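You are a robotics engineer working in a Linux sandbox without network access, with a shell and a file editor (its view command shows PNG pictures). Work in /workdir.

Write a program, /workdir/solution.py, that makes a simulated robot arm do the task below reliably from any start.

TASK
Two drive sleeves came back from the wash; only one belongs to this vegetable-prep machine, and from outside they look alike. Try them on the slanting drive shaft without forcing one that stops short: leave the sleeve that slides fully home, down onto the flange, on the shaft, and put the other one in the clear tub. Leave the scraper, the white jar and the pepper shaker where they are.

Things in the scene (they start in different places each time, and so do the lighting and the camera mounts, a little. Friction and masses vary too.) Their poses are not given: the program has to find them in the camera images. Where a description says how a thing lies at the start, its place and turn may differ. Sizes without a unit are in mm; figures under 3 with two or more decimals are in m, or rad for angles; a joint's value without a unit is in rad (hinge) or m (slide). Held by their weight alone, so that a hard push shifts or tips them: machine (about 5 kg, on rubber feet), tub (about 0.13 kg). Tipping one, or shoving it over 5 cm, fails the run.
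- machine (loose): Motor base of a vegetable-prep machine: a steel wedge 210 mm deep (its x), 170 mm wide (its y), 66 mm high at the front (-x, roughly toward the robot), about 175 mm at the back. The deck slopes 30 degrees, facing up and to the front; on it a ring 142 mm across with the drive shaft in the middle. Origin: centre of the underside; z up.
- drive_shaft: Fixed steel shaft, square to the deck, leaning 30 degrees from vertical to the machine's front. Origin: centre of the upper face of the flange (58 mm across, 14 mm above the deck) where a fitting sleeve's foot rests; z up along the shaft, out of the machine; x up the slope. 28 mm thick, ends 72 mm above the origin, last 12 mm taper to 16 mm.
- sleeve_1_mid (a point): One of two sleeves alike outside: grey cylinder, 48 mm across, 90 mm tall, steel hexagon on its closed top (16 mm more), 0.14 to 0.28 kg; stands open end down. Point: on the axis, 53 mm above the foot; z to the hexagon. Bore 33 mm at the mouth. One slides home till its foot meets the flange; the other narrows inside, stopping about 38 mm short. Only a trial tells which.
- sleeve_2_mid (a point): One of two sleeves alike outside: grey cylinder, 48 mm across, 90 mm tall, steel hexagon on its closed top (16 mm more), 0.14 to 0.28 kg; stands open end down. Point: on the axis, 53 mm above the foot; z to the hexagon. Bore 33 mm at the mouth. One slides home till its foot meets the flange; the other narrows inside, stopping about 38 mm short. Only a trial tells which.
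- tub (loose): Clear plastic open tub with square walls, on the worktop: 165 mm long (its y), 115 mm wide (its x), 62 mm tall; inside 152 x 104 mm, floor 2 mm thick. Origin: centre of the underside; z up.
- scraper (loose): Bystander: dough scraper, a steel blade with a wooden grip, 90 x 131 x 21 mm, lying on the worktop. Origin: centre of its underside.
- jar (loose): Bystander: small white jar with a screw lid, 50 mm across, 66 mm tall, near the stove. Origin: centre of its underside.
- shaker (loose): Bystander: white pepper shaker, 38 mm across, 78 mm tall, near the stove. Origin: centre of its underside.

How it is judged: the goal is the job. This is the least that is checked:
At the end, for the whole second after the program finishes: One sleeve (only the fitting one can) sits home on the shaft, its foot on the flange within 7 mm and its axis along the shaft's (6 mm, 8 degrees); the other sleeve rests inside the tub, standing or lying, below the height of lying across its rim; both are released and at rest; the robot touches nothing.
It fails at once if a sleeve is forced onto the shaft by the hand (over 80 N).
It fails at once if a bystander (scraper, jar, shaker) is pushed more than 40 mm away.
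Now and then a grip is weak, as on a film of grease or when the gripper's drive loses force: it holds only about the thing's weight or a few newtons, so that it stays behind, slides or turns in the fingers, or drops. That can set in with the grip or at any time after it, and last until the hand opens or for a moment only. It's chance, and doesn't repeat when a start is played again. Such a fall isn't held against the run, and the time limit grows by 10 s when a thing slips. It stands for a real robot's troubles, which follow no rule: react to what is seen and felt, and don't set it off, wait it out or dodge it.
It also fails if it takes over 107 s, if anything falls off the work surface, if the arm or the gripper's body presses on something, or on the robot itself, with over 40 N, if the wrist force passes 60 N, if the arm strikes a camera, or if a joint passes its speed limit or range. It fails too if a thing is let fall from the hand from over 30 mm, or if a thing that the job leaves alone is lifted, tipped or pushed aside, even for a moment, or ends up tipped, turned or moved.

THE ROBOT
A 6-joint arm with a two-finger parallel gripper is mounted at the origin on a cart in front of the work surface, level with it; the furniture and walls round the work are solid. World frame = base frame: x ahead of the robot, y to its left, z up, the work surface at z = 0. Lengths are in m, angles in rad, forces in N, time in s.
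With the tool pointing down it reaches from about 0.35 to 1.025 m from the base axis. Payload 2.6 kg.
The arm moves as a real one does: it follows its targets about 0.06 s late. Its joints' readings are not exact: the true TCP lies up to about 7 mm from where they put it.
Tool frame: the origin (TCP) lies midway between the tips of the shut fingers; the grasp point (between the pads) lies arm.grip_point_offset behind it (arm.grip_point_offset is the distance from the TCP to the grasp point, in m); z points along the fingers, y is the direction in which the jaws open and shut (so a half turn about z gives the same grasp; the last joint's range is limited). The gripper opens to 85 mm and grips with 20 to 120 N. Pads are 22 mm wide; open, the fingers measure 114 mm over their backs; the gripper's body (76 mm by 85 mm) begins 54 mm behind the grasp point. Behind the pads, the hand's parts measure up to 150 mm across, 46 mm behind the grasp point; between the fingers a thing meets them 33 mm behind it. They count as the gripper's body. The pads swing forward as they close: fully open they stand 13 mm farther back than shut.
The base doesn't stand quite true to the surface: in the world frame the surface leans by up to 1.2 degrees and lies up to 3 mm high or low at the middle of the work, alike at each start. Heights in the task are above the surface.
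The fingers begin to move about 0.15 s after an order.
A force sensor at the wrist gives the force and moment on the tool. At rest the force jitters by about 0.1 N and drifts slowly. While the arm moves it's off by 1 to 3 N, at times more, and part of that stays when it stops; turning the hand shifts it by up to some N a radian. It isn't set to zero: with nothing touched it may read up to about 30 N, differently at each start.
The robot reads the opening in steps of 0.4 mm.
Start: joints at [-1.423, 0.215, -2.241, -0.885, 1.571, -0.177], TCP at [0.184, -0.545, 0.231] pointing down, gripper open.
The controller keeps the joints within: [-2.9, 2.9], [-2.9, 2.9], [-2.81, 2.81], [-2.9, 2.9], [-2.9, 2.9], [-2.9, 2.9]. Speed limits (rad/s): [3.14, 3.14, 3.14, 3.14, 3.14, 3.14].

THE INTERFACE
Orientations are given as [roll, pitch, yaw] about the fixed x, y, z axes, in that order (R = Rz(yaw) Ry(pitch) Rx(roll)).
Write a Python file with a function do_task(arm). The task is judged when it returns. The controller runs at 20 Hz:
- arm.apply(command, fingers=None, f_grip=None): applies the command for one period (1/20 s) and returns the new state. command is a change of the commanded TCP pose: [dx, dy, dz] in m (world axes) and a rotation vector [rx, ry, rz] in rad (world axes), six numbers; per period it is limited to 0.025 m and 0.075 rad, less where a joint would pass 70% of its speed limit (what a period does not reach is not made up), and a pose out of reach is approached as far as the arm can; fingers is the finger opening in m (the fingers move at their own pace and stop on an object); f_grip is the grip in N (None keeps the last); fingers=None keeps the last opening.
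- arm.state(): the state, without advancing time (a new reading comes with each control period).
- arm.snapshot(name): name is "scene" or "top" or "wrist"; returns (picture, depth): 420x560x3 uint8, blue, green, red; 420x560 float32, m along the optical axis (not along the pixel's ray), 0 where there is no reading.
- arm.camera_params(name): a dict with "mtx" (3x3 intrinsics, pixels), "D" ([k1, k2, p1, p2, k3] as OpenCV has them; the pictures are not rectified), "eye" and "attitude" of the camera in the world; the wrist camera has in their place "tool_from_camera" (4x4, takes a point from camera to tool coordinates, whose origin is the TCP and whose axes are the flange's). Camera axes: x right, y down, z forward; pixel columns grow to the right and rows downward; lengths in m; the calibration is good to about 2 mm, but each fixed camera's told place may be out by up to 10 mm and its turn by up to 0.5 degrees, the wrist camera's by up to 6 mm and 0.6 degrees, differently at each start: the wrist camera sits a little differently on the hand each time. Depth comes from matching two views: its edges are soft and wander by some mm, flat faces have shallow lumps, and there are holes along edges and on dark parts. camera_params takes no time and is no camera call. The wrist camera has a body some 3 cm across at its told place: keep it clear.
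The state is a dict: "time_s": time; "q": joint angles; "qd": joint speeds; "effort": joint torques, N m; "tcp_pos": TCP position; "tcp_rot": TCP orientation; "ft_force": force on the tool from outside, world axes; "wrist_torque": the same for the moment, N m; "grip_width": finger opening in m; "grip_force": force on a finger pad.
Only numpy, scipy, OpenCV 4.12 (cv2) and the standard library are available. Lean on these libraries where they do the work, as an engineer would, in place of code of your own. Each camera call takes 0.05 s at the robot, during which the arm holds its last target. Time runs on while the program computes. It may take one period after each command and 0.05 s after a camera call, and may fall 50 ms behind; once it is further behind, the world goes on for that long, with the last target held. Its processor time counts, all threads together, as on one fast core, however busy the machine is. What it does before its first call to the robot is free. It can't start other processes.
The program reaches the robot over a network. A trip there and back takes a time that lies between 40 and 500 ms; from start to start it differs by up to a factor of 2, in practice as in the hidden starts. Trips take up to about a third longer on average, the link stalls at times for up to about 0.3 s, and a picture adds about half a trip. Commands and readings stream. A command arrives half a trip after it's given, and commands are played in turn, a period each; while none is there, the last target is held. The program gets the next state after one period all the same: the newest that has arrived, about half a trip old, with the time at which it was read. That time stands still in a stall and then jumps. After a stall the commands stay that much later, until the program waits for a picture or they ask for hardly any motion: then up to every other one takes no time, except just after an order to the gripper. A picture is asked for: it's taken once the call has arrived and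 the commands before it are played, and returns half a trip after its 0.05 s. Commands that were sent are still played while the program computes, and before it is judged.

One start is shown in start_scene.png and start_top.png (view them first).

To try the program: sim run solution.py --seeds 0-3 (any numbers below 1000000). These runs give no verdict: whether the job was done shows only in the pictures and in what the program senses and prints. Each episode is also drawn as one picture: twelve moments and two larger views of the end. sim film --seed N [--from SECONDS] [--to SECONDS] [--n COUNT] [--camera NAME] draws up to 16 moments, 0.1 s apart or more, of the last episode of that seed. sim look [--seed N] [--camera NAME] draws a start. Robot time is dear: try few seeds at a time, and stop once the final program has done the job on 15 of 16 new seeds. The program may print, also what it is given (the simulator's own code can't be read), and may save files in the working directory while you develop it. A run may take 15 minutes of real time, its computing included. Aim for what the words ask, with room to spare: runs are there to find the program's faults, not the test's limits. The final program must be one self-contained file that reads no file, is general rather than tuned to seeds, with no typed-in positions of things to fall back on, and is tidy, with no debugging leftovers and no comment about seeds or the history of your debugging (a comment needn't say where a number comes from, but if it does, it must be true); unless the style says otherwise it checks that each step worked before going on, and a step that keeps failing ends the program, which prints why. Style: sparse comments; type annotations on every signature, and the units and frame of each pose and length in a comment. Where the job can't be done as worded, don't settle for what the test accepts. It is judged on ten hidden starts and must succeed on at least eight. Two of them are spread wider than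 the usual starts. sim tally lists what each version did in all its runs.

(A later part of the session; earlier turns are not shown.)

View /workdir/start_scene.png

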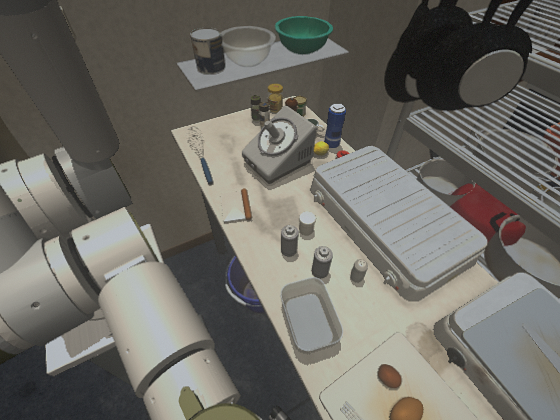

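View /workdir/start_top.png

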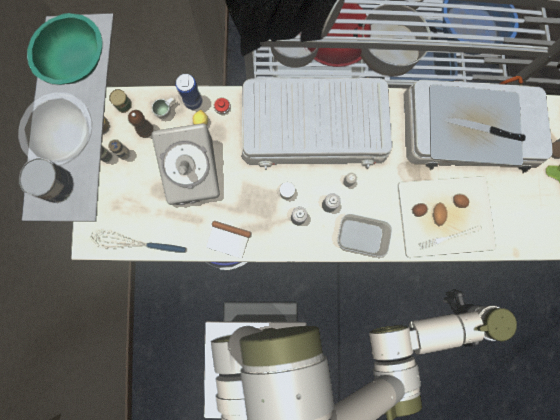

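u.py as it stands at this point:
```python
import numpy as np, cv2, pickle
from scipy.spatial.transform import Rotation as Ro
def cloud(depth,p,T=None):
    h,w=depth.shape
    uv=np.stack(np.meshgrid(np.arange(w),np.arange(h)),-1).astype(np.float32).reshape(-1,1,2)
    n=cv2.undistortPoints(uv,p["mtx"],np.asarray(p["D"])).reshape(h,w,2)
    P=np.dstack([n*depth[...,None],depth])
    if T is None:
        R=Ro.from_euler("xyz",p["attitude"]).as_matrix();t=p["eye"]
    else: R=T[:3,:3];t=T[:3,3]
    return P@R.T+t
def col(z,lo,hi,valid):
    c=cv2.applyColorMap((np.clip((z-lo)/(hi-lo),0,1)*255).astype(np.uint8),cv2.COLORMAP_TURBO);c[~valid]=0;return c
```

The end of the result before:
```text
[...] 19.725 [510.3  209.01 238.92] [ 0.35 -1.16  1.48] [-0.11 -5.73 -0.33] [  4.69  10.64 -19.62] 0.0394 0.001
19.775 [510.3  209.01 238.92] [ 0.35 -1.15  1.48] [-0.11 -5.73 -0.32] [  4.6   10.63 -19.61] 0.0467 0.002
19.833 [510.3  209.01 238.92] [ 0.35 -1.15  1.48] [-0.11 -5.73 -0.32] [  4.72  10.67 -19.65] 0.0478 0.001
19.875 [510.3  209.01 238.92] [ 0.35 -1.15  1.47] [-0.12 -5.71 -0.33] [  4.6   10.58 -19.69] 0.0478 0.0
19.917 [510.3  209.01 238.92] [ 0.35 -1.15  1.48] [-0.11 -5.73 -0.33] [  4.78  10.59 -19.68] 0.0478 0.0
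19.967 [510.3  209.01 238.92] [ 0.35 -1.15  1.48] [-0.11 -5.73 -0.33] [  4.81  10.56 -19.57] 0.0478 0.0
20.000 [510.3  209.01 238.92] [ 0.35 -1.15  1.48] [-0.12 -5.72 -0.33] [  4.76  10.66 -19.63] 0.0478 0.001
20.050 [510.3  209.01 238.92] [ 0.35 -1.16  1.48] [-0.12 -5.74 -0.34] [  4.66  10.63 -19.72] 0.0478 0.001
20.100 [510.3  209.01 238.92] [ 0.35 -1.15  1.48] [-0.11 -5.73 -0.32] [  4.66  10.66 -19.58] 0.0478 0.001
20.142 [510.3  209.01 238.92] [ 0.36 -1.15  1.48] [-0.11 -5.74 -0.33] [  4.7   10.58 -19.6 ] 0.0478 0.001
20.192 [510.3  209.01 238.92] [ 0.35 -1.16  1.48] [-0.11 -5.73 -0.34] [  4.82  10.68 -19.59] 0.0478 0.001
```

```bash
cd /workdir; cat > f2.py <<'E'
from u import *
np.set_printoptions(suppress=True,linewidth=200,precision=4)
rows=[]
for k in range(6):
    d=pickle.load(open(f'd/c{k}.pkl','rb'));(im,dep),p=d['wrist'];print(p['tool_from_camera'][:3,3],p['mtx'][0,0],d['state']['tcp_pos'],d['state']['tcp_rot'],d['state']['q'])
    P=cloud(dep,p,p['tool_from_camera'])[(dep>0)&(dep<.2)]
    a=np.zeros((640,640,3),np.uint8)
    for j in range(0,640,40): a[j]=50;a[:,j]=50
    a[:,320]=120;a[40]=120;a[520]=120
    c=col(P[:,:1],-.02,.04,np.ones((len(P),1),bool))[:,0]
    u=(320+P[:,1]*4000).astype(int).clip(0,639);v=(40-P[:,2]*4000).astype(int).clip(0,639);a[v,u]=c
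    m=P[:,2]>-.045;v=(520-P[:,0]*4000).astype(int).clip(0,639);a[v[m],u[m]]=255
    rows.append(a)
cv2.imwrite('m.png',np.vstack([np.hstack(rows[:3]),np.hstack(rows[3:])]))
E
python3 f2.py
```

View /workdir/m.png

```text
[ 0.0821 -0.0235 -0.1425] 372.3421001837203 [ 0.1832 -0.5439  0.2302] [-3.1408  0.0045 -1.2462] [-1.4237  0.215  -2.2409 -0.8805  1.5708 -0.1775]
[ 0.0821 -0.0235 -0.1425] 372.3421001837203 [ 0.1832 -0.5439  0.2302] [-3.1408  0.0045 -1.2462] [-1.4237  0.215  -2.2409 -0.8805  1.5708 -0.1775]
[ 0.0821 -0.0235 -0.1425] 372.3421001837203 [ 0.1832 -0.5439  0.2302] [-3.1408  0.0045 -1.2462] [-1.4237  0.215  -2.2409 -0.8805  1.5708 -0.1775]
[ 0.0821 -0.0235 -0.1425] 372.3421001837203 [ 0.1832 -0.5439  0.2302] [-3.1408  0.0045 -1.2462] [-1.4237  0.215  -2.2409 -0.8805  1.5708 -0.1775]
[ 0.0821 -0.0235 -0.1425] 372.3421001837203 [ 0.1833 -0.5439  0.2302] [-3.1408  0.0045 -1.2462] [-1.4237  0.215  -2.2409 -0.8805  1.5708 -0.1775]
[ 0.0821 -0.0235 -0.1425] 372.3421001837203 [ 0.1832 -0.5439  0.2303] [-3.1408  0.0045 -1.2462] [-1.4237  0.215  -2.2409 -0.8805  1.5708 -0.1775]
```

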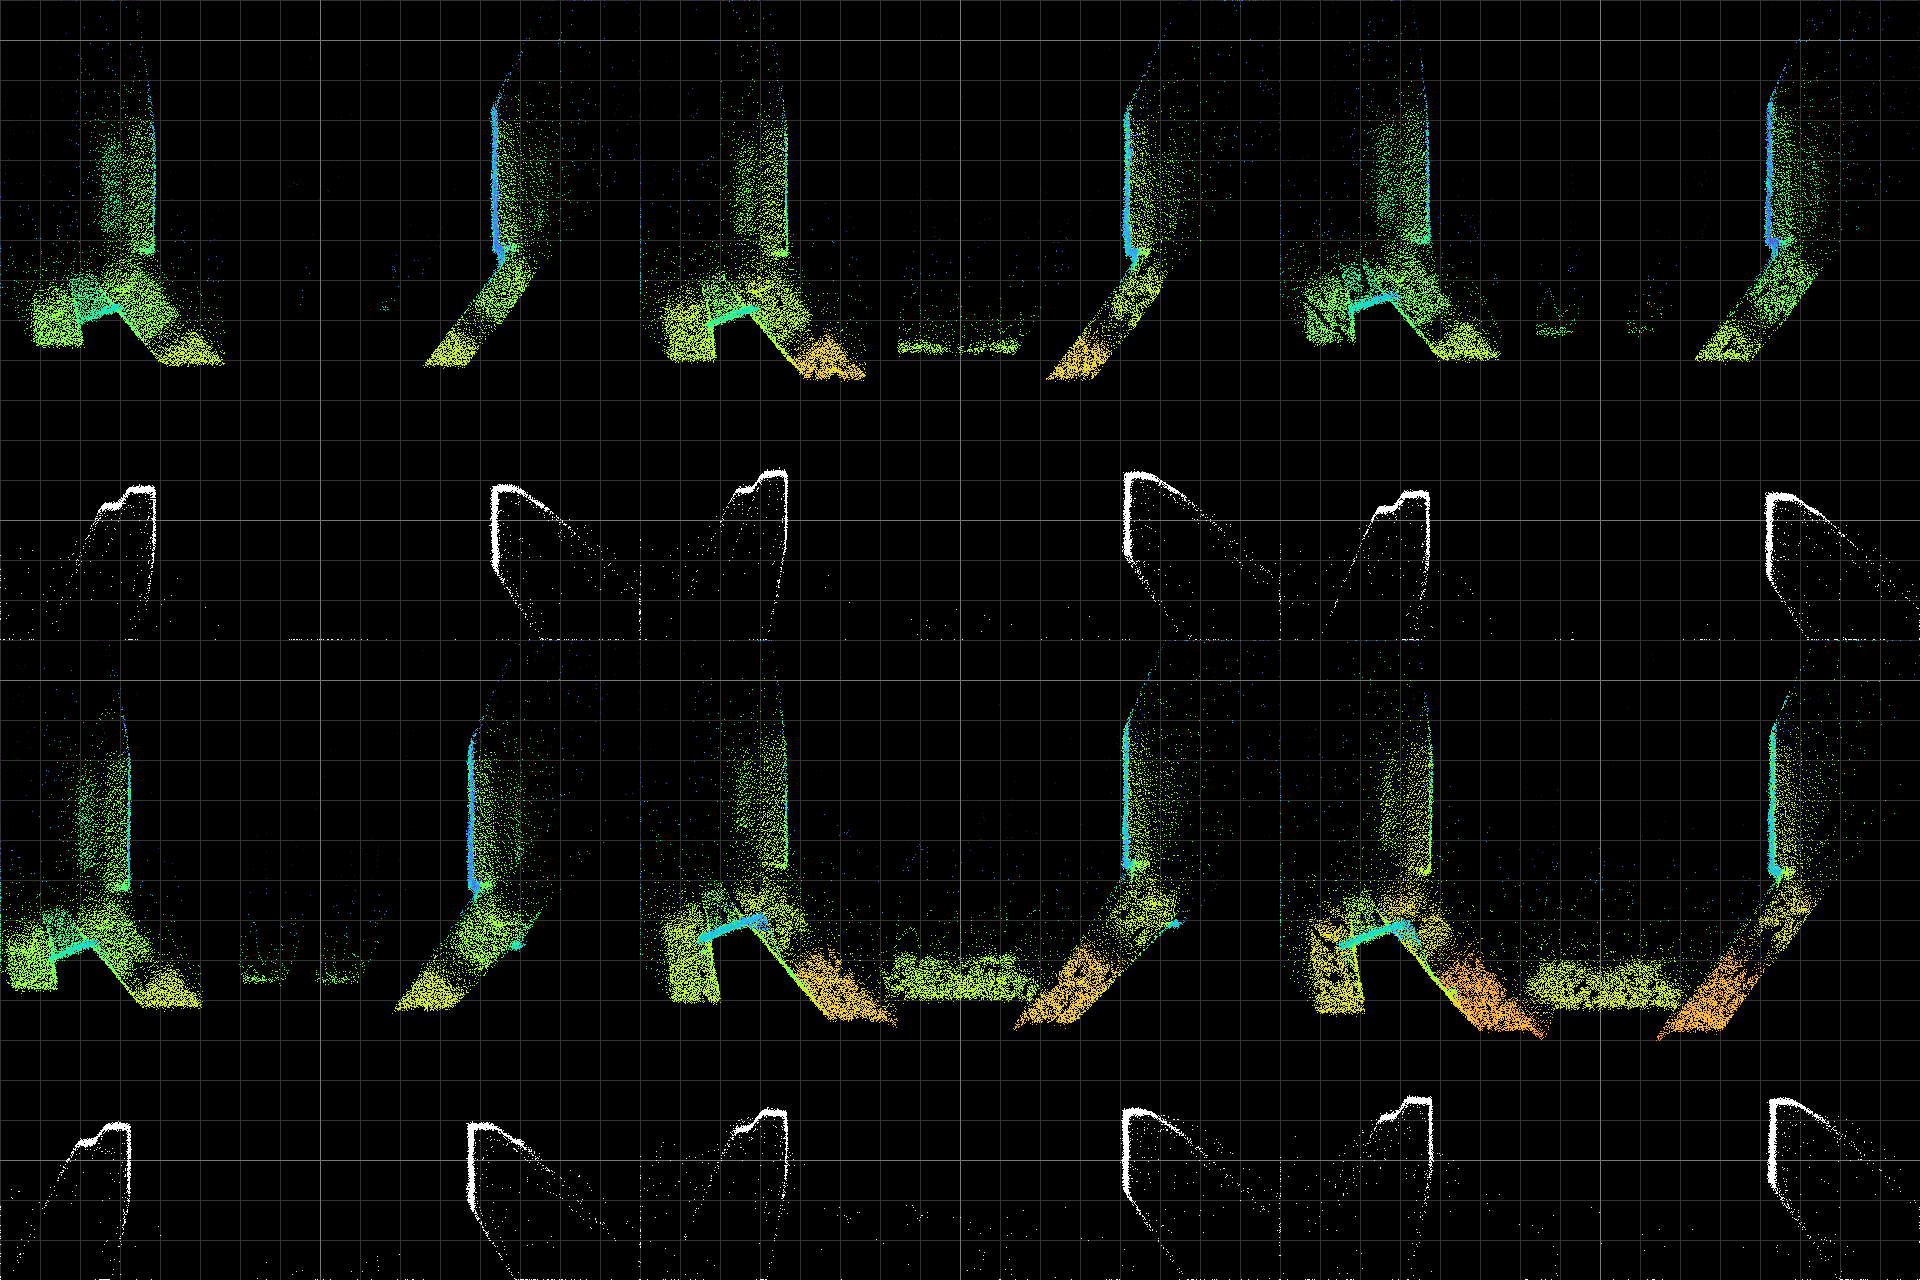

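```bash
cd /workdir; cat > p1.py <<'E'
"""Find the drive sleeve that fits the shaft by trial, leave it there and put the other in the tub.

Lengths are in m, angles in rad, forces in N and times in s. Points, directions and poses are in
the world frame unless a comment says otherwise. A hand pose is a 4x4 world-from-tool matrix.
"""
from dataclasses import dataclass
from typing import Any, Callable, NamedTuple, Optional

import cv2
import numpy as np
from scipy import ndimage
from scipy.optimize import least_squares
from scipy.spatial.transform import Rotation

Array = np.ndarray
UP = np.array([0.0, 0.0, 1.0])

# Sizes of the things, m.
SLEEVE_RADIUS, SLEEVE_BODY, SLEEVE_LENGTH, HEXAGON_RADIUS = 0.024, 0.090, 0.106, 0.013
SHAFT_LENGTH, FLANGE_HEIGHT, SHORT_BY = 0.072, 0.014, 0.038
TUB_HALF = np.array([0.0575, 0.0825])  # outer half sizes along the tub's x and y
SHAFT_LEAN = np.radians(30)  # from vertical

# Outlines as (radius, height) in m, about the thing's own axis from its origin.
SLEEVE_OUTLINE = np.array([
    (SLEEVE_RADIUS, 0), (SLEEVE_RADIUS, SLEEVE_BODY), (HEXAGON_RADIUS, SLEEVE_BODY),
    (HEXAGON_RADIUS, SLEEVE_LENGTH), (0, SLEEVE_LENGTH)])
DECK_OUTLINE = np.array([
    (0.1, -0.014), (0.071, -0.014), (0.071, -0.002), (0.0655, -0.002), (0.0655, -0.013),
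    (0.029, -0.013), (0.029, 0), (0.014, 0), (0.014, 0.06), (0.008, SHAFT_LENGTH), (0, SHAFT_LENGTH)])


class TaskFailed(Exception):
    """The job can't go on."""


class Retry(Exception):
    """A step went wrong in a way that another try may mend."""


def unit(v: Array) -> Array:
    return v / np.linalg.norm(v)


def angle_between(a: Array, b: Array) -> float:
    return float(np.arccos(np.clip(a @ b, -1, 1)))


def make_pose(rotation: Array, position: Array) -> Array:
    pose = np.eye(4)
    pose[:3, :3], pose[:3, 3] = rotation, position
    return pose


def shifted(pose: Array, offset: Array) -> Array:
    return make_pose(pose[:3, :3], pose[:3, 3] + offset)


def transform(pose: Array, points: Array) -> Array:
    return points @ pose[:3, :3].T + pose[:3, 3]


def thinned(points: Array, count: int) -> Array:
    return points[::len(points) // count + 1]


class Axis(NamedTuple):
    """A round thing: a sleeve from its foot, or the shaft from its flange."""
    origin: Array  # m
    direction: Array  # unit vector, same frame

    def at(self, height: float) -> Array:
        return self.origin + height * self.direction

    def slid(self, height: float) -> "Axis":
        return Axis(self.at(height), self.direction)

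    def mapped(self, pose: Array) -> "Axis":
        return Axis(transform(pose, self.origin), pose[:3, :3] @ self.direction)

    def frame(self, roll: float = 0.0) -> Array:
        """A pose at the origin with z along the axis, turned about it by roll."""
        turn = Rotation.align_vectors([self.direction], [UP])[0] * Rotation.from_rotvec(roll * UP)
        return make_pose(turn.as_matrix(), self.origin)

    def polar(self, points: Array) -> tuple[Array, Array]:
        """Radius and height of points about the axis, m."""
        offsets = points - self.origin
        height = offsets @ self.direction
        return np.linalg.norm(offsets - height[..., None] * self.direction, axis=-1), height


# ---------------------------------------------------------------- perception

CELL = 0.004  # side of a height-map cell, m


def back_project(depth: Array, params: dict) -> Array:
    """One point per pixel in the camera frame, m; NaN where there is no reading."""
    pixels = np.indices(depth.shape, dtype=np.float32)[::-1].reshape(2, -1).T
    rays = cv2.undistortPoints(pixels[:, None].copy(), params["mtx"], np.asarray(params["D"]))
    points = np.dstack([rays.reshape(*depth.shape, 2) * depth[..., None], depth]).astype(float)
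    points[depth <= 0] = np.nan
    return points


def fit_plane(points: Array, plane: Axis, bands: tuple[float, ...]) -> Axis:
    """Refit a plane (a point and its normal) to the points within each band (m) of it in turn."""
    for band in bands:
        near = points[np.abs((points - plane.origin) @ plane.direction) < band]
        if len(near) < 50:
            raise Retry("a surface is not where it should be")
        normal = np.linalg.eigh(np.cov(near.T))[1][:, 0]
        plane = Axis(near.mean(axis=0), normal * np.sign(normal @ plane.direction))
    return plane


def outline_distance(points: Array, axis: Axis, outline: Array) -> Array:
    """Distance (m) of each point from the outline revolved about the axis."""
    radius, height = axis.polar(points)
    dr, dh = radius - outline[:-1, :1], height - outline[:-1, 1:]
    er, eh = np.hsplit(np.diff(outline, axis=0), 2)
    along = np.clip((dr * er + dh * eh) / (er ** 2 + eh ** 2), 0, 1)
    return np.sqrt(((dr - along * er) ** 2 + (dh - along * eh) ** 2).min(axis=0))


def fit_outline(points: Array, guess: Axis, outline: Array, scales: tuple[float, ...],
                may_turn: bool = True) -> Axis:
    """Fit a revolved outline robustly, with each outlier scale (m) in turn."""
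    basis, pivot = guess.frame()[:3, :3], guess.polar(points)[1].mean()

    def moved(x: Array) -> Axis:  # x: shift in mm, then tilt in hundredths of a rad
        direction = unit(basis @ np.r_[x[3:] / 100, 1]) if may_turn else guess.direction
        return Axis(guess.at(pivot) + basis @ x[:3] / 1000 - pivot * direction, direction)

    def residuals(x: Array) -> Array:
        return np.r_[1000 * outline_distance(points, moved(x), outline), 0.02 * x]

    x = np.zeros(5 if may_turn else 3)
    for scale in scales:
        x = least_squares(residuals, x, loss="cauchy", f_scale=1000 * scale, ftol=1e-4, max_nfev=20).x
    return moved(x)


def around_sleeve(points: Array, sleeve: Axis, margin: float) -> Array:
    """Which points lie within margin (m) of the sleeve's bulk."""
    radius, height = sleeve.polar(points)
    return (radius < SLEEVE_RADIUS + margin) & (height > -margin) & (height < SLEEVE_LENGTH + margin)


def fit_sleeve(points: Array, guess: Axis, margin: float, may_turn: bool = True) -> tuple[Axis, float]:
    """The sleeve within margin (m) of the guess, and the share of the points there that lie on it."""
    sleeve, share = guess, 0.0
    for reach, scales in ((margin, (0.005, 0.002)), (0.005, (0.001,))):
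        near = points[around_sleeve(points, sleeve, reach)]
        if len(near) < 300:
            return guess, 0.0
        near = thinned(near, 900)
        sleeve = fit_outline(near, sleeve, SLEEVE_OUTLINE, scales, may_turn)
        share = float(np.mean(outline_distance(near, sleeve, SLEEVE_OUTLINE) < 0.0015))
    return sleeve, share


def fit_shaft(points: Array, guess: Axis) -> Axis:
    """The shaft, from the deck, ring and flange round it; it may itself be hidden."""
    radius, height = guess.polar(points)
    points = points[(radius < 0.11) & (height > -0.045) & (height < SHAFT_LENGTH + 0.02)]
    deck = fit_plane(thinned(points, 4000), guess.slid(-FLANGE_HEIGHT), (0.025, 0.012, 0.005, 0.003))
    above = (points - deck.origin) @ deck.direction
    raised = thinned(points[(above > 0.008) & (above < 0.016)], 400)
    if len(raised) < 100:
        raise Retry("the ring round the shaft is not in view")
    frame = Axis(guess.origin, deck.direction).frame()
    flat = transform(np.linalg.inv(frame), raised)[:, :2]
    centres = 0.002 * (np.indices((31, 31)).reshape(2, -1).T - 15)
    radius = np.linalg.norm(flat - centres[:, None], axis=2)
    votes = ((np.abs(radius - 0.068) < 0.004) | (radius < 0.03)).sum(axis=1)
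    rise = (deck.origin - guess.origin) @ deck.direction + FLANGE_HEIGHT
    shaft = Axis(transform(frame, np.r_[centres[votes.argmax()], rise]), deck.direction)
    inside = shaft.polar(points)[0] < 0.078
    sample = np.vstack([thinned(points[inside & (above > 0.004)], 900),
                        thinned(points[inside & (above <= 0.004)], 700)])
    shaft = fit_outline(sample, shaft, DECK_OUTLINE, (0.001,))
    if np.mean(outline_distance(raised, shaft, DECK_OUTLINE) < 0.002) < 0.6:
        raise Retry("the view does not match the machine's deck")
    return shaft


def camera_error(points: Array, opening: float) -> Array:
    """How far (m, tool frame) the wide open pads appear from their true place."""
    pads = points[(points[:, 2] > -0.042) & (points[:, 2] < -0.022) & (np.abs(points[:, 0]) < 0.025)]
    left, right = pads[pads[:, 1] < 0], pads[pads[:, 1] > 0]
    if min(len(left), len(right)) < 100:
        raise TaskFailed("the wrist camera does not show the fingers")
    y = (np.percentile(left[:, 1], 95) + np.percentile(right[:, 1], 15)) / 2
    edges = np.abs(np.abs(points[:, 1] - y) - opening / 2 - 0.003) < 0.0025
    x = np.median(points[edges & (points[:, 2] > -0.042) & (points[:, 2] < -0.022), 0]) - 0.011
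    ends = points[edges & (points[:, 1] < y) & (points[:, 2] > -0.06) & (np.abs(points[:, 0] - x - 0.008) < 0.004)]
    return np.array([x, y, np.percentile(ends[:, 2], 5) + 0.0507])


class HeightMap:
    """The highest point over each cell of the worktop; NaN where nothing was seen."""

    def __init__(self, points: Array, corner: Array, size: Array) -> None:
        self.corner = corner  # x, y of the first cell, m
        self.z = np.full(np.ceil(size / CELL).astype(int), np.nan, np.float32)
        cells = np.round((points[:, :2] - corner) / CELL).astype(int)
        inside = ((cells >= 0) & (cells < self.z.shape)).all(axis=1)
        np.fmax.at(self.z, tuple(cells[inside].T), points[inside, 2].astype(np.float32))

    def xy(self, cells: Array) -> Array:
        return self.corner + CELL * np.asarray(cells)

    def points(self, mask: Array) -> Array:
        return np.c_[self.xy(np.argwhere(mask)), self.z[mask]]

    def share(self, mask: Array, kernel: Array) -> Array:
        """For each cell, the share of the kernel centred there that the mask covers."""
        return cv2.filter2D(mask.astype(np.float32), -1, (kernel / kernel.sum()).astype(np.float32),
                            borderType=cv2.BORDER_CONSTANT)


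def kernel_grid(reach: float) -> Array:
    """Offsets (m) of the cells of a square kernel from its centre."""
    n = int(reach / CELL)
    return CELL * (np.moveaxis(np.indices((2 * n + 1, 2 * n + 1)), 0, -1) - n)


def find_tub(heights: HeightMap, yaws: Array) -> tuple[Array, float]:
    """The pose of the best match for a hollow rectangular rim, and how well it matches (at most 1)."""
    rim = ndimage.binary_dilation((heights.z > 0.028) & (heights.z < 0.075))
    best, pose = -np.inf, np.eye(4)
    for yaw in yaws:
        turn = Rotation.from_rotvec(yaw * UP).as_matrix()
        outside = (np.abs(kernel_grid(0.105) @ turn[:2, :2]) - TUB_HALF).max(axis=-1)
        score = (heights.share(rim, np.abs(outside + 0.004) < 0.005)
                 - heights.share(heights.z > 0.022, outside < -0.022))
        cell = np.unravel_index(score.argmax(), score.shape)
        if score[cell] > best:
            best, pose = float(score[cell]), make_pose(turn, np.r_[heights.xy(cell), 0])
    return pose, best


def find_shaft(grid: Array) -> Axis:
    """The shaft, from the largest slope of the deck's angle in a per-pixel grid of points."""
    seen = np.isfinite(grid[..., 2])
    weight = cv2.GaussianBlur(seen.astype(float), (0, 0), 2)[..., None] + 1e-9
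    smooth = cv2.GaussianBlur(np.nan_to_num(grid), (0, 0), 2) / weight
    normals = np.cross(*np.gradient(smooth, axis=(0, 1)))
    slope = np.arctan2(np.linalg.norm(normals[..., :2], axis=-1), np.abs(normals[..., 2]))
    sloping = (np.abs(slope - SHAFT_LEAN) < 0.22) & (grid[..., 2] > 0.05) & (grid[..., 2] < 0.2)
    labels, count = ndimage.label(ndimage.binary_opening(sloping, iterations=2))
    if count == 0:
        raise TaskFailed("the machine is not to be seen")
    region = labels == 1 + np.bincount(labels.ravel())[1:].argmax()
    deck = fit_plane(grid[region], Axis(grid[region].mean(axis=0), UP), (0.2, 0.01, 0.006))
    radius, height = deck.polar(grid[seen])
    tip = grid[seen][(radius < 0.08) & (height > 0.05) & (height < 0.1)]
    if len(tip) < 10 or abs(angle_between(deck.direction, UP) - SHAFT_LEAN) > 0.12:
        raise TaskFailed("the drive shaft is not to be seen")
    centre = np.median(tip, axis=0)
    return Axis(centre, deck.direction).slid(FLANGE_HEIGHT - (centre - deck.origin) @ deck.direction)
E
cat > t1.py <<'E'
from p1 import *
import pickle,time
from u import col
np.set_printoptions(suppress=True,linewidth=200,precision=4)
rows=[]
for k in range(6):
    d=pickle.load(open(f'd/c{k}.pkl','rb'));(im,dep),p=d['wrist']
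    P=transform(p['tool_from_camera'],back_project(dep,p)[dep>0]);print('cam',camera_error(P,.0854)*1000)
    (im,dep),p=d['top'];t=time.time()
    G=transform(make_pose(Rotation.from_euler('xyz',p['attitude']).as_matrix(),p['eye']),back_project(dep,p))
    P=G[dep>0];P=P[(P[:,0]>.3)&(np.hypot(P[:,0],P[:,1])<1.0)]
    pl=fit_plane(thinned(P,8000),Axis(np.zeros(3),UP),(.04,.015,.008,.005));print(pl)
    G[...,2]=(G-pl.origin)@pl.direction
    H=HeightMap(G[dep>0],np.array([.3,-.7]),np.array([.75,1.4]))
    print(find_shaft(G),time.time()-t)
    T,s=find_tub(H,np.radians(np.arange(-90,90,6)));print(T[:2,3],np.arctan2(T[1,0],T[0,0]),s,time.time()-t)
    r=np.linalg.norm(kernel_grid(.05),axis=-1)
    sc=H.share((H.z>.075)&(H.z<.12),r<.02)-H.share(H.z>.075,(r>.034)&(r<.044))
    for c in np.argwhere((sc==ndimage.maximum_filter(sc,11))&(sc>.3)):
        xy=H.xy(c);rr=np.linalg.norm(G[...,:2]-xy,axis=-1);m=(rr<.03)&(G[...,2]>.06)
        hsv=cv2.cvtColor(im,cv2.COLOR_BGR2HSV)[m]
        print('   ',xy,sc[tuple(c)].round(2),np.percentile(G[m][:,2],[50,90]),m.sum(),np.median(hsv,0))
    rows.append(cv2.resize(col(np.nan_to_num(H.z),-.01,.16,np.isfinite(H.z))[::-1,::-1],None,fx=2.5,fy=2.5,interpolation=0))
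cv2.imwrite('m.png',np.hstack([np.vstack(rows[:3]),np.vstack(rows[3:])]))
log,pics,p=pickle.load(open('ex1.pkl','rb'))
for i in (2,3,4,5,6,7,8,9):
    (im,dep),s=pics[i];T=make_pose(Rotation.from_euler("xyz",s["tcp_rot"]).as_matrix(),s["tcp_pos"])
    P=transform(T@shifted(p['tool_from_camera'],np.array([.0033,-.001,.002])),back_project(dep,p)[dep>.16]);t=time.time()
    if i>4: print(fit_shaft(P,Axis(np.array([.56,.23,.135]),np.array([-.5,0,.866]))),time.time()-t)
    else:
        P=P[P[:,2]>.02];a,sh=fit_sleeve(P,Axis(np.array([.425,-.095,0]),UP),.02);print(a,sh,time.time()-t)
        r,h=a.polar(P);m=(r<.04)&(h<.12);img=np.zeros((720,240),np.uint8);img[(719-h[m]*6000).astype(int),(r[m]*6000).astype(int)]=255
        img[::60]=80;img[:,::60]=80;cv2.imwrite(f'pr{i}.png',img)
cv2.imwrite('m2.png',np.hstack([cv2.imread(f'pr{i}.png') for i in (2,3,4)]))
E
python3 t1.py
```

View /workdir/m.png

View /workdir/m2.png

```text
cam [-3.3388  1.048  -6.146 ]
Axis(origin=array([ 0.559 , -0.0391,  0.006 ]), direction=array([0.0185, 0.0106, 0.9998]))
Axis(origin=array([0.5858, 0.2117, 0.137 ]), direction=array([-0.505 , -0.0561,  0.8613])) 0.12298321723937988
[ 0.544 -0.268] -0.1047197551196598 0.6261796355247498 0.33423876762390137
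    [ 0.4  -0.18] 0.96 [0.0876 0.1015] 172 [ 20.  12. 172.]
    [ 0.428 -0.092] 0.96 [0.0879 0.1006] 165 [ 20.  12. 173.]
    [ 0.432 -0.092] 0.96 [0.0879 0.1006] 165 [ 20.  12. 173.]
    [0.528 0.212] 0.43 [0.0879 0.1085] 342 [ 18.  16. 172.]
    [0.532 0.264] 0.58 [0.0871 0.1053] 289 [ 18.  15. 173.]
    [0.536 0.144] 0.53 [0.0853 0.0991] 290 [ 18.  14. 166.]
    [ 0.668 -0.676] 0.52 [0.1124 0.1171] 237 [ 23.  20. 180.]
    [ 0.668 -0.636] 0.36 [0.1127 0.1172] 240 [ 23.  19. 180.]
    [ 0.68  -0.568] 0.39 [0.1088 0.1156] 320 [ 22.  19. 181.]
    [ 0.684 -0.04 ] 0.43 [0.104 0.112] 329 [ 20.  25. 213.]
    [ 0.688 -0.348] 0.36 [0.1023 0.1071] 296 [ 20.   25.  212.5]
    [ 0.688 -0.284] 0.36 [0.1052 0.1111] 288 [ 20.  25. 214.]
    [ 0.688 -0.24 ] 0.41 [0.1046 0.1098] 302 [ 20.  24. 219.]
    [ 0.688 -0.204] 0.39 [0.1042 0.109 ] 308 [ 21.  24. 220.]
    [ 0.688 -0.2  ] 0.39 [0.1042 0.109 ] 306 [ 20.  24. 220.]
    [ 0.692 -0.124] 0.39 [0.1038 0.1098] 318 [ 20.   25.5 216. ]
    [ 0.696 -0.404] 0.48 [0.0997 0.1056] 233 [ 19.  26. 212.]
    [ 0.7   -0.524] 0.53 [0.0974 0.1044] 321 [ 20.  25. 205.]
    [0.7   0.024] 0.53 [0.1055 0.1126] 276 [ 20.  25. 219.]
    [ 0.716 -0.684] 0.38 [0.1125 0.1169] 247 [ 19.  43. 178.]
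    [0.764 0.028] 0.42 [0.1051 0.1089] 234 [ 21.  25. 220.]
    [0.772 0.028] 0.42 [0.105  0.1089] 236 [ 20.  25. 220.]
    [0.776 0.028] 0.42 [0.105 0.109] 241 [ 20.  25. 220.]
    [ 0.812 -0.516] 0.37 [0.0992 0.1059] 286 [ 19.  26. 213.]
    [ 0.816 -0.516] 0.37 [0.0997 0.1064] 286 [ 19.  26. 213.]
    [ 0.836 -0.684] 0.36 [0.1136 0.1177] 251 [ 20.  36. 178.]
    [0.836 0.028] 0.38 [0.1057 0.111 ] 219 [ 20.  25. 219.]
    [ 0.9   -0.396] 0.42 [0.1033 0.1074] 181 [ 19.  27. 213.]
    [ 0.904 -0.528] 0.54 [0.099  0.1041] 222 [ 20.  26. 212.]
    [ 0.908 -0.336] 0.32 [0.1056 0.1114] 208 [ 19.5  26.  214. ]
cam [ 0.2556 -0.869  -4.2772]
Axis(origin=array([ 0.5509, -0.0703,  0.0062]), direction=array([0.0163, 0.0182, 0.9997]))
Axis(origin=array([0.6074, 0.2475, 0.135 ]), direction=array([-0.4983, -0.0008,  0.867 ])) 0.10661602020263672
[ 0.436 -0.352] 0.0 0.7045382857322693 0.30861806869506836
    [ 0.46  -0.144] 1.0 [0.087 0.1  ] 178 [120.  13. 180.]
    [ 0.54  -0.168] 0.96 [0.0863 0.0987] 156 [136.   13.  176.5]
    [0.552 0.296] 0.57 [0.0879 0.1031] 292 [  7.  15. 169.]
    [0.552 0.3  ] 0.57 [0.0878 0.1029] 279 [  7.  15. 169.]
    [0.56  0.184] 0.55 [0.0898 0.1064] 307 [  6.  16. 163.]
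    [0.564 0.18 ] 0.55 [0.0924 0.1087] 290 [  7.  16. 162.]
    [ 0.676 -0.684] 0.56 [0.1104 0.1148] 263 [ 19.  16. 182.]
    [ 0.676 -0.636] 0.41 [0.108  0.1131] 245 [ 20.  15. 183.]
    [ 0.68  -0.576] 0.43 [0.1076 0.1135] 294 [ 19.  15. 184.]
    [ 0.68 -0.4 ] 0.5 [0.1012 0.1061] 252 [ 17.   22.  192.5]
    [ 0.68  -0.212] 0.38 [0.1025 0.108 ] 289 [ 18.  19. 223.]
    [ 0.68  -0.112] 0.39 [0.1035 0.1086] 286 [ 18.  20. 220.]
    [ 0.68  -0.108] 0.39 [0.1035 0.1089] 285 [ 18.  20. 219.]
    [ 0.684 -0.28 ] 0.37 [0.1019 0.1091] 293 [ 18.  20. 219.]
    [ 0.684 -0.048] 0.36 [0.1048 0.111 ] 294 [ 18.  20. 220.]
    [ 0.688 -0.532] 0.51 [0.099  0.1061] 310 [ 17.  21. 181.]
    [0.692 0.012] 0.57 [0.1028 0.1081] 272 [ 18.  20. 220.]
    [ 0.732 -0.684] 0.33 [0.1123 0.1167] 262 [ 18.  52. 179.]
    [ 0.736 -0.524] 0.38 [0.1003 0.1058] 291 [ 17.  22. 213.]
    [0.764 0.016] 0.33 [0.1043 0.1101] 254 [ 17.  21. 219.]
    [ 0.78  -0.404] 0.32 [0.1033 0.1071] 215 [ 17.  21. 218.]
    [ 0.812 -0.524] 0.38 [0.1012 0.1071] 288 [ 17.  22. 215.]
    [ 0.816 -0.524] 0.38 [0.1012 0.1071] 284 [ 17.  22. 215.]
    [ 0.824 -0.684] 0.33 [0.1125 0.1166] 247 [ 18.  42. 179.]
    [ 0.824 -0.404] 0.34 [0.1027 0.1068] 226 [ 17.  22. 215.]
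    [0.832 0.024] 0.39 [0.1022 0.1061] 212 [ 17.  22. 216.]
    [ 0.884 -0.684] 0.45 [0.1077 0.1124] 204 [ 19.  16. 180.]
    [ 0.892 -0.584] 0.31 [0.1052 0.11  ] 222 [ 19.  16. 181.]
    [ 0.896 -0.532] 0.49 [0.098  0.1034] 230 [ 17.  22. 214.]
    [ 0.896 -0.404] 0.42 [0.1017 0.1061] 180 [ 17.  22. 214.]
    [ 0.9  -0.62] 0.31 [0.1062 0.1104] 184 [ 19.  15. 181.]
    [ 0.908 -0.328] 0.36 [0.1031 0.1077] 179 [ 17.  22. 213.]
cam [-4.9977 -0.3807 -3.6146]
Axis(origin=array([ 0.5615, -0.061 ,  0.0114]), direction=array([0.0123, 0.0096, 0.9999]))
Axis(origin=array([0.5317, 0.2244, 0.1335]), direction=array([-0.4789,  0.1185,  0.8698])) 0.10597968101501465
[ 0.544 -0.292] 0.3141592653589793 0.560606062412262 0.31764936447143555
    [ 0.42  -0.244] 0.97 [0.0883 0.1044] 174 [ 18.  21. 174.]
    [0.464 0.176] 0.54 [0.0831 0.1005] 290 [ 17.  22. 175.]
    [0.476 0.232] 0.39 [0.0892 0.1501] 342 [ 18.  20. 180.]
    [0.496 0.288] 0.58 [0.0868 0.1094] 278 [ 18.  21. 178.]
    [ 0.572 -0.084] 1.0 [0.0883 0.0989] 190 [ 18.   21.  158.5]
    [ 0.576 -0.088] 1.0 [0.0883 0.0989] 190 [ 18.   21.  158.5]
    [ 0.68  -0.684] 0.52 [0.1106 0.1149] 248 [ 24.  22. 187.]
    [ 0.68 -0.64] 0.33 [0.1121 0.1174] 253 [ 26.  20. 187.]
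    [ 0.684 -0.564] 0.41 [0.1095 0.1145] 280 [ 26.  19. 188.]
    [ 0.684 -0.044] 0.39 [0.1015 0.1072] 294 [ 21.  27. 218.]
    [ 0.688 -0.212] 0.38 [0.1028 0.1085] 300 [ 24.  25. 222.]
    [ 0.688 -0.096] 0.38 [0.1048 0.1104] 297 [ 22.  27. 220.]
    [ 0.692 -0.34 ] 0.39 [0.1017 0.1087] 300 [ 22.5  26.  220. ]
    [ 0.692 -0.152] 0.32 [0.1026 0.1078] 284 [ 21.  27. 221.]
    [0.692 0.028] 0.59 [0.1023 0.108 ] 248 [ 24.5  22.  223. ]
    [ 0.696 -0.52 ] 0.53 [0.0969 0.1051] 282 [ 21.   27.  203.5]
    [ 0.696 -0.292] 0.33 [0.1033 0.1081] 303 [ 23.  26. 221.]
    [ 0.7   -0.396] 0.47 [0.1021 0.1076] 220 [ 21.  28. 220.]
    [ 0.72  -0.684] 0.37 [0.1108 0.1165] 253 [ 20.  44. 185.]
    [ 0.744 -0.684] 0.35 [0.1122 0.1183] 262 [ 20.  58. 183.]
    [0.756 0.024] 0.36 [0.1059 0.111 ] 230 [ 28.  18. 224.]
    [ 0.768 -0.512] 0.39 [0.1018 0.1078] 285 [ 21.  27. 221.]
    [ 0.772 -0.4  ] 0.33 [0.1039 0.1092] 202 [ 22.   26.  222.5]
    [ 0.82  -0.684] 0.36 [0.1106 0.1149] 237 [ 20.  55. 184.]
    [ 0.82 -0.68] 0.36 [0.1105 0.1149] 240 [ 20.  55. 184.]
    [0.852 0.032] 0.35 [0.1041 0.1093] 220 [ 28.  19. 223.]
    [ 0.864 -0.4  ] 0.38 [0.103 0.107] 208 [ 21.  28. 220.]
    [ 0.884 -0.68 ] 0.44 [0.1105 0.115 ] 201 [ 24.  22. 186.]
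    [ 0.9   -0.608] 0.35 [0.1079 0.1144] 194 [ 24.  22. 187.]
    [ 0.9   -0.516] 0.58 [0.0988 0.1047] 216 [ 21.5  27.  221. ]
    [ 0.904 -0.388] 0.42 [0.1017 0.1059] 193 [ 22.  27. 221.]
    [ 0.908 -0.336] 0.35 [0.103  0.1079] 195 [ 23.  25. 221.]
cam [-2.7387 -4.9657 -5.9205]
Axis(origin=array([ 0.5416, -0.0294, -0.006 ]), direction=array([0.0144, 0.0062, 0.9999]))
Axis(origin=array([0.5963, 0.172 , 0.1348]), direction=array([-0.5033, -0.1172,  0.8561])) 0.0988457202911377
[ 0.5   -0.372] -0.1047197551196598 0.6067072749137878 0.31563591957092285
    [0.476 0.   ] 0.97 [0.0888 0.1024] 149 [ 23.  22. 158.]
    [0.536 0.228] 0.48 [0.0865 0.1006] 262 [ 23.  26. 155.]
    [0.544 0.148] 0.39 [0.0928 0.1231] 364 [ 23.  27. 157.]
    [ 0.548 -0.188] 0.94 [0.0859 0.0979] 153 [ 22.  23. 157.]
    [0.572 0.1  ] 0.53 [0.0919 0.1074] 296 [ 23.  26. 155.]
    [ 0.664 -0.684] 0.48 [0.1112 0.1163] 262 [ 27.  29. 181.]
    [ 0.672 -0.548] 0.43 [0.1077 0.114 ] 299 [ 26.  29. 181.]
    [ 0.672 -0.084] 0.37 [0.1039 0.1091] 292 [ 24.   34.  214.5]
    [ 0.672 -0.02 ] 0.41 [0.1047 0.1113] 315 [ 24.  35. 216.]
    [ 0.676 -0.316] 0.39 [0.1011 0.1064] 293 [ 23.  36. 214.]
    [ 0.676 -0.24 ] 0.4 [0.1021 0.1073] 286 [ 25.  33. 215.]
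    [ 0.676 -0.236] 0.4 [0.1021 0.1074] 284 [ 25.   33.5 215. ]
    [ 0.676 -0.184] 0.36 [0.1052 0.1113] 295 [ 25.  33. 219.]
    [ 0.676 -0.14 ] 0.38 [0.1042 0.11  ] 301 [ 27.  31. 217.]
    [ 0.676 -0.136] 0.38 [0.1042 0.1101] 309 [ 27.  31. 217.]
    [0.676 0.028] 0.52 [0.1003 0.1049] 258 [ 23.   36.  217.5]
    [ 0.688 -0.384] 0.48 [0.1027 0.1078] 267 [ 25.  33. 217.]
    [ 0.696 -0.512] 0.48 [0.0998 0.1075] 325 [ 25.  33. 215.]
    [ 0.74  -0.392] 0.36 [0.1009 0.1048] 236 [ 26.  32. 220.]
    [0.74 0.04] 0.4 [0.1046 0.11  ] 243 [ 22.  37. 218.]
    [ 0.752 -0.508] 0.36 [0.1019 0.1079] 304 [ 24.  34. 216.]
    [ 0.8   -0.392] 0.32 [0.103  0.1082] 205 [ 24.  34. 218.]
    [0.8   0.044] 0.42 [0.1043 0.1079] 227 [ 22.  37. 218.]
    [ 0.816 -0.684] 0.34 [0.1118 0.1157] 244 [ 21.   56.5 178. ]
    [ 0.832 -0.504] 0.36 [0.0982 0.1047] 266 [ 24.  34. 217.]
    [ 0.876 -0.684] 0.47 [0.1101 0.1142] 221 [ 26.  29. 180.]
    [ 0.884 -0.388] 0.52 [0.1026 0.1084] 180 [ 23.  36. 217.]
    [ 0.892 -0.512] 0.5 [0.0983 0.1038] 230 [ 24.  35. 216.]
    [ 0.892 -0.284] 0.32 [0.1055 0.1103] 229 [ 23.  36. 216.]
    [ 0.896 -0.584] 0.33 [0.1078 0.1143] 170 [ 26.  29. 181.]
cam [ 0.8868 -1.0361 -7.0388]
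Axis(origin=array([ 0.5446, -0.0689, -0.0138]), direction=array([0.0165, 0.0106, 0.9998]))
Axis(origin=array([0.5633, 0.2835, 0.1369]), direction=array([-0.5   ,  0.1145,  0.8584])) 0.10279345512390137
[ 0.468 -0.344] 0.20943951023931953 0.7221791744232178 0.3136022090911865
    [0.496 0.24 ] 0.52 [0.0858 0.1008] 321 [  5.  13. 192.]
    [0.504 0.296] 0.39 [0.092  0.1308] 343 [ 12.  13. 191.]
    [0.516 0.   ] 0.99 [0.0896 0.1017] 156 [ 52.5  11.  193.5]
    [0.524 0.356] 0.51 [0.0891 0.107 ] 242 [  8.5  13.  190. ]
    [ 0.532 -0.196] 0.9 [0.0875 0.1001] 135 [ 30.  10. 194.]
    [ 0.656 -0.684] 0.54 [0.1117 0.1166] 240 [103.  24. 180.]
    [ 0.672 -0.172] 0.41 [0.1053 0.1105] 301 [103.  17. 210.]
    [ 0.676 -0.292] 0.4 [0.1047 0.1107] 297 [103.  16. 207.]
    [ 0.676 -0.096] 0.39 [0.1076 0.1125] 311 [103.  16. 209.]
    [ 0.676 -0.036] 0.39 [0.1089 0.1144] 299 [104.  16. 212.]
    [0.676 0.024] 0.58 [0.1018 0.1081] 265 [103.  16. 212.]
    [ 0.68  -0.344] 0.39 [0.1048 0.1106] 314 [103.   17.  209.5]
    [ 0.684 -0.52 ] 0.5 [0.0973 0.1039] 307 [ 83.  17. 194.]
    [ 0.684 -0.396] 0.52 [0.101  0.1066] 236 [103.   16.  210.5]
    [0.736 0.028] 0.34 [0.1066 0.111 ] 226 [104.  16. 212.]
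    [ 0.78  -0.524] 0.35 [0.1003 0.1051] 291 [104.  17. 211.]
    [ 0.8   -0.408] 0.36 [0.1038 0.1083] 195 [104.  16. 210.]
    [0.808 0.032] 0.42 [0.1037 0.1088] 222 [104.  16. 212.]
    [ 0.828 -0.52 ] 0.38 [0.1001 0.1057] 276 [104.  17. 211.]
    [ 0.832 -0.52 ] 0.38 [0.1003 0.1058] 278 [104.  17. 211.]
    [ 0.848 -0.684] 0.41 [0.1117 0.1157] 239 [103.  20. 176.]
    [ 0.884 -0.684] 0.41 [0.11   0.1146] 179 [104.  23. 181.]
    [ 0.884 -0.532] 0.48 [0.1017 0.1073] 235 [104.  17. 210.]
    [ 0.888 -0.392] 0.4 [0.1035 0.1081] 196 [103.  15. 209.]
    [ 0.9  -0.28] 0.36 [0.1075 0.1123] 185 [105.  16. 210.]
cam [ 3.5738  0.3305 -3.2092]
Axis(origin=array([ 0.5549, -0.0798, -0.0032]), direction=array([0.0198, 0.0121, 0.9997]))
Axis(origin=array([0.5268, 0.279 , 0.1353]), direction=array([-0.4845,  0.0403,  0.8739])) 0.10904335975646973
[ 0.568 -0.268] 0.0 0.6098484992980957 0.3231666088104248
    [ 0.436 -0.232] 0.96 [0.0862 0.0984] 158 [ 15.   20.  196.5]
    [0.464 0.296] 0.43 [0.0865 0.0984] 311 [  8.  26. 195.]
    [0.472 0.224] 0.53 [0.0886 0.1049] 291 [  7.  27. 191.]
    [0.484 0.34 ] 0.57 [0.0909 0.1095] 270 [  8.  26. 196.]
    [ 0.496 -0.132] 0.91 [0.09   0.1037] 149 [ 15.  19. 199.]
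    [ 0.668 -0.62 ] 0.39 [0.1114 0.1159] 262 [105.  28. 179.]
    [ 0.672 -0.684] 0.52 [0.1085 0.1134] 258 [105.  26. 177.]
    [ 0.676 -0.12 ] 0.4 [0.1023 0.1077] 286 [106.   22.  200.5]
    [ 0.68  -0.124] 0.4 [0.103  0.1079] 303 [107.  22. 207.]
    [ 0.68  -0.088] 0.36 [0.1047 0.1113] 298 [105.  20. 207.]
    [ 0.68  -0.064] 0.36 [0.1069 0.1122] 303 [103.  19. 205.]
    [ 0.684 -0.524] 0.45 [0.096  0.1059] 287 [ 90.  21. 179.]
    [ 0.684 -0.408] 0.5 [0.1013 0.1075] 227 [ 96.  20. 202.]
    [ 0.684 -0.32 ] 0.39 [0.1043 0.1091] 287 [105.  20. 207.]
    [ 0.684 -0.24 ] 0.39 [0.1004 0.1081] 287 [107.  21. 209.]
    [ 0.684 -0.196] 0.38 [0.0989 0.104 ] 286 [107.  21. 211.]
    [0.684 0.024] 0.58 [0.1036 0.1093] 246 [ 98.  20. 205.]
    [ 0.724 -0.52 ] 0.43 [0.0975 0.1041] 279 [103.  18. 204.]
    [0.744 0.024] 0.35 [0.1058 0.111 ] 215 [104.  17. 208.]
    [ 0.776 -0.404] 0.3 [0.1054 0.1103] 208 [105.  17. 208.]
    [0.792 0.028] 0.37 [0.1041 0.1091] 212 [103.  16. 207.]
    [ 0.804 -0.516] 0.41 [0.1    0.1059] 255 [101.  17. 205.]
    [ 0.804 -0.4  ] 0.31 [0.106  0.1108] 215 [104.  16. 205.]
    [ 0.836 -0.684] 0.44 [0.112  0.1156] 226 [100.   14.  166.5]
    [0.86  0.028] 0.32 [0.1105 0.4631] 383 [ 90.  18. 168.]
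    [ 0.88 -0.68] 0.43 [0.1105 0.1147] 203 [103.  23. 176.]
    [ 0.888 -0.528] 0.44 [0.0979 0.1036] 220 [103.  16. 205.]
    [ 0.892 -0.392] 0.51 [0.104  0.1083] 193 [101.  14. 204.]
    [ 0.896 -0.336] 0.32 [0.1054 0.1105] 207 [101.  14. 203.]
    [ 0.896 -0.252] 0.35 [0.1048 0.11  ] 201 [102.  14. 201.]
Axis(origin=array([ 0.4289, -0.0936,  0.005 ]), direction=array([-0.0043, -0.0006,  1.    ])) 0.8655569782330346 0.024111270904541016
Axis(origin=array([ 0.4295, -0.0954,  0.006 ]), direction=array([ 0.0031, -0.0005,  1.    ])) 0.8807453416149068 0.02596902847290039
Axis(origin=array([ 0.431 , -0.0951,  0.0052]), direction=array([0.0014, 0.0196, 0.9998])) 0.8894601542416453 0.024633169174194336
Axis(origin=array([0.5753, 0.2157, 0.1329]), direction=array([-0.4867, -0.0508,  0.8721])) 0.03890824317932129
Axis(origin=array([0.5785, 0.2165, 0.1366]), direction=array([-0.4935, -0.0546,  0.868 ])) 0.03242015838623047
Axis(origin=array([0.5771, 0.2158, 0.1341]), direction=array([-0.4908, -0.0524,  0.8697])) 0.030076026916503906
Axis(origin=array([0.5772, 0.2157, 0.1342]), direction=array([-0.4912, -0.053 ,  0.8694])) 0.027687788009643555
Axis(origin=array([0.5756, 0.2165, 0.1336]), direction=array([-0.4837, -0.0485,  0.8739])) 0.02758312225341797
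```

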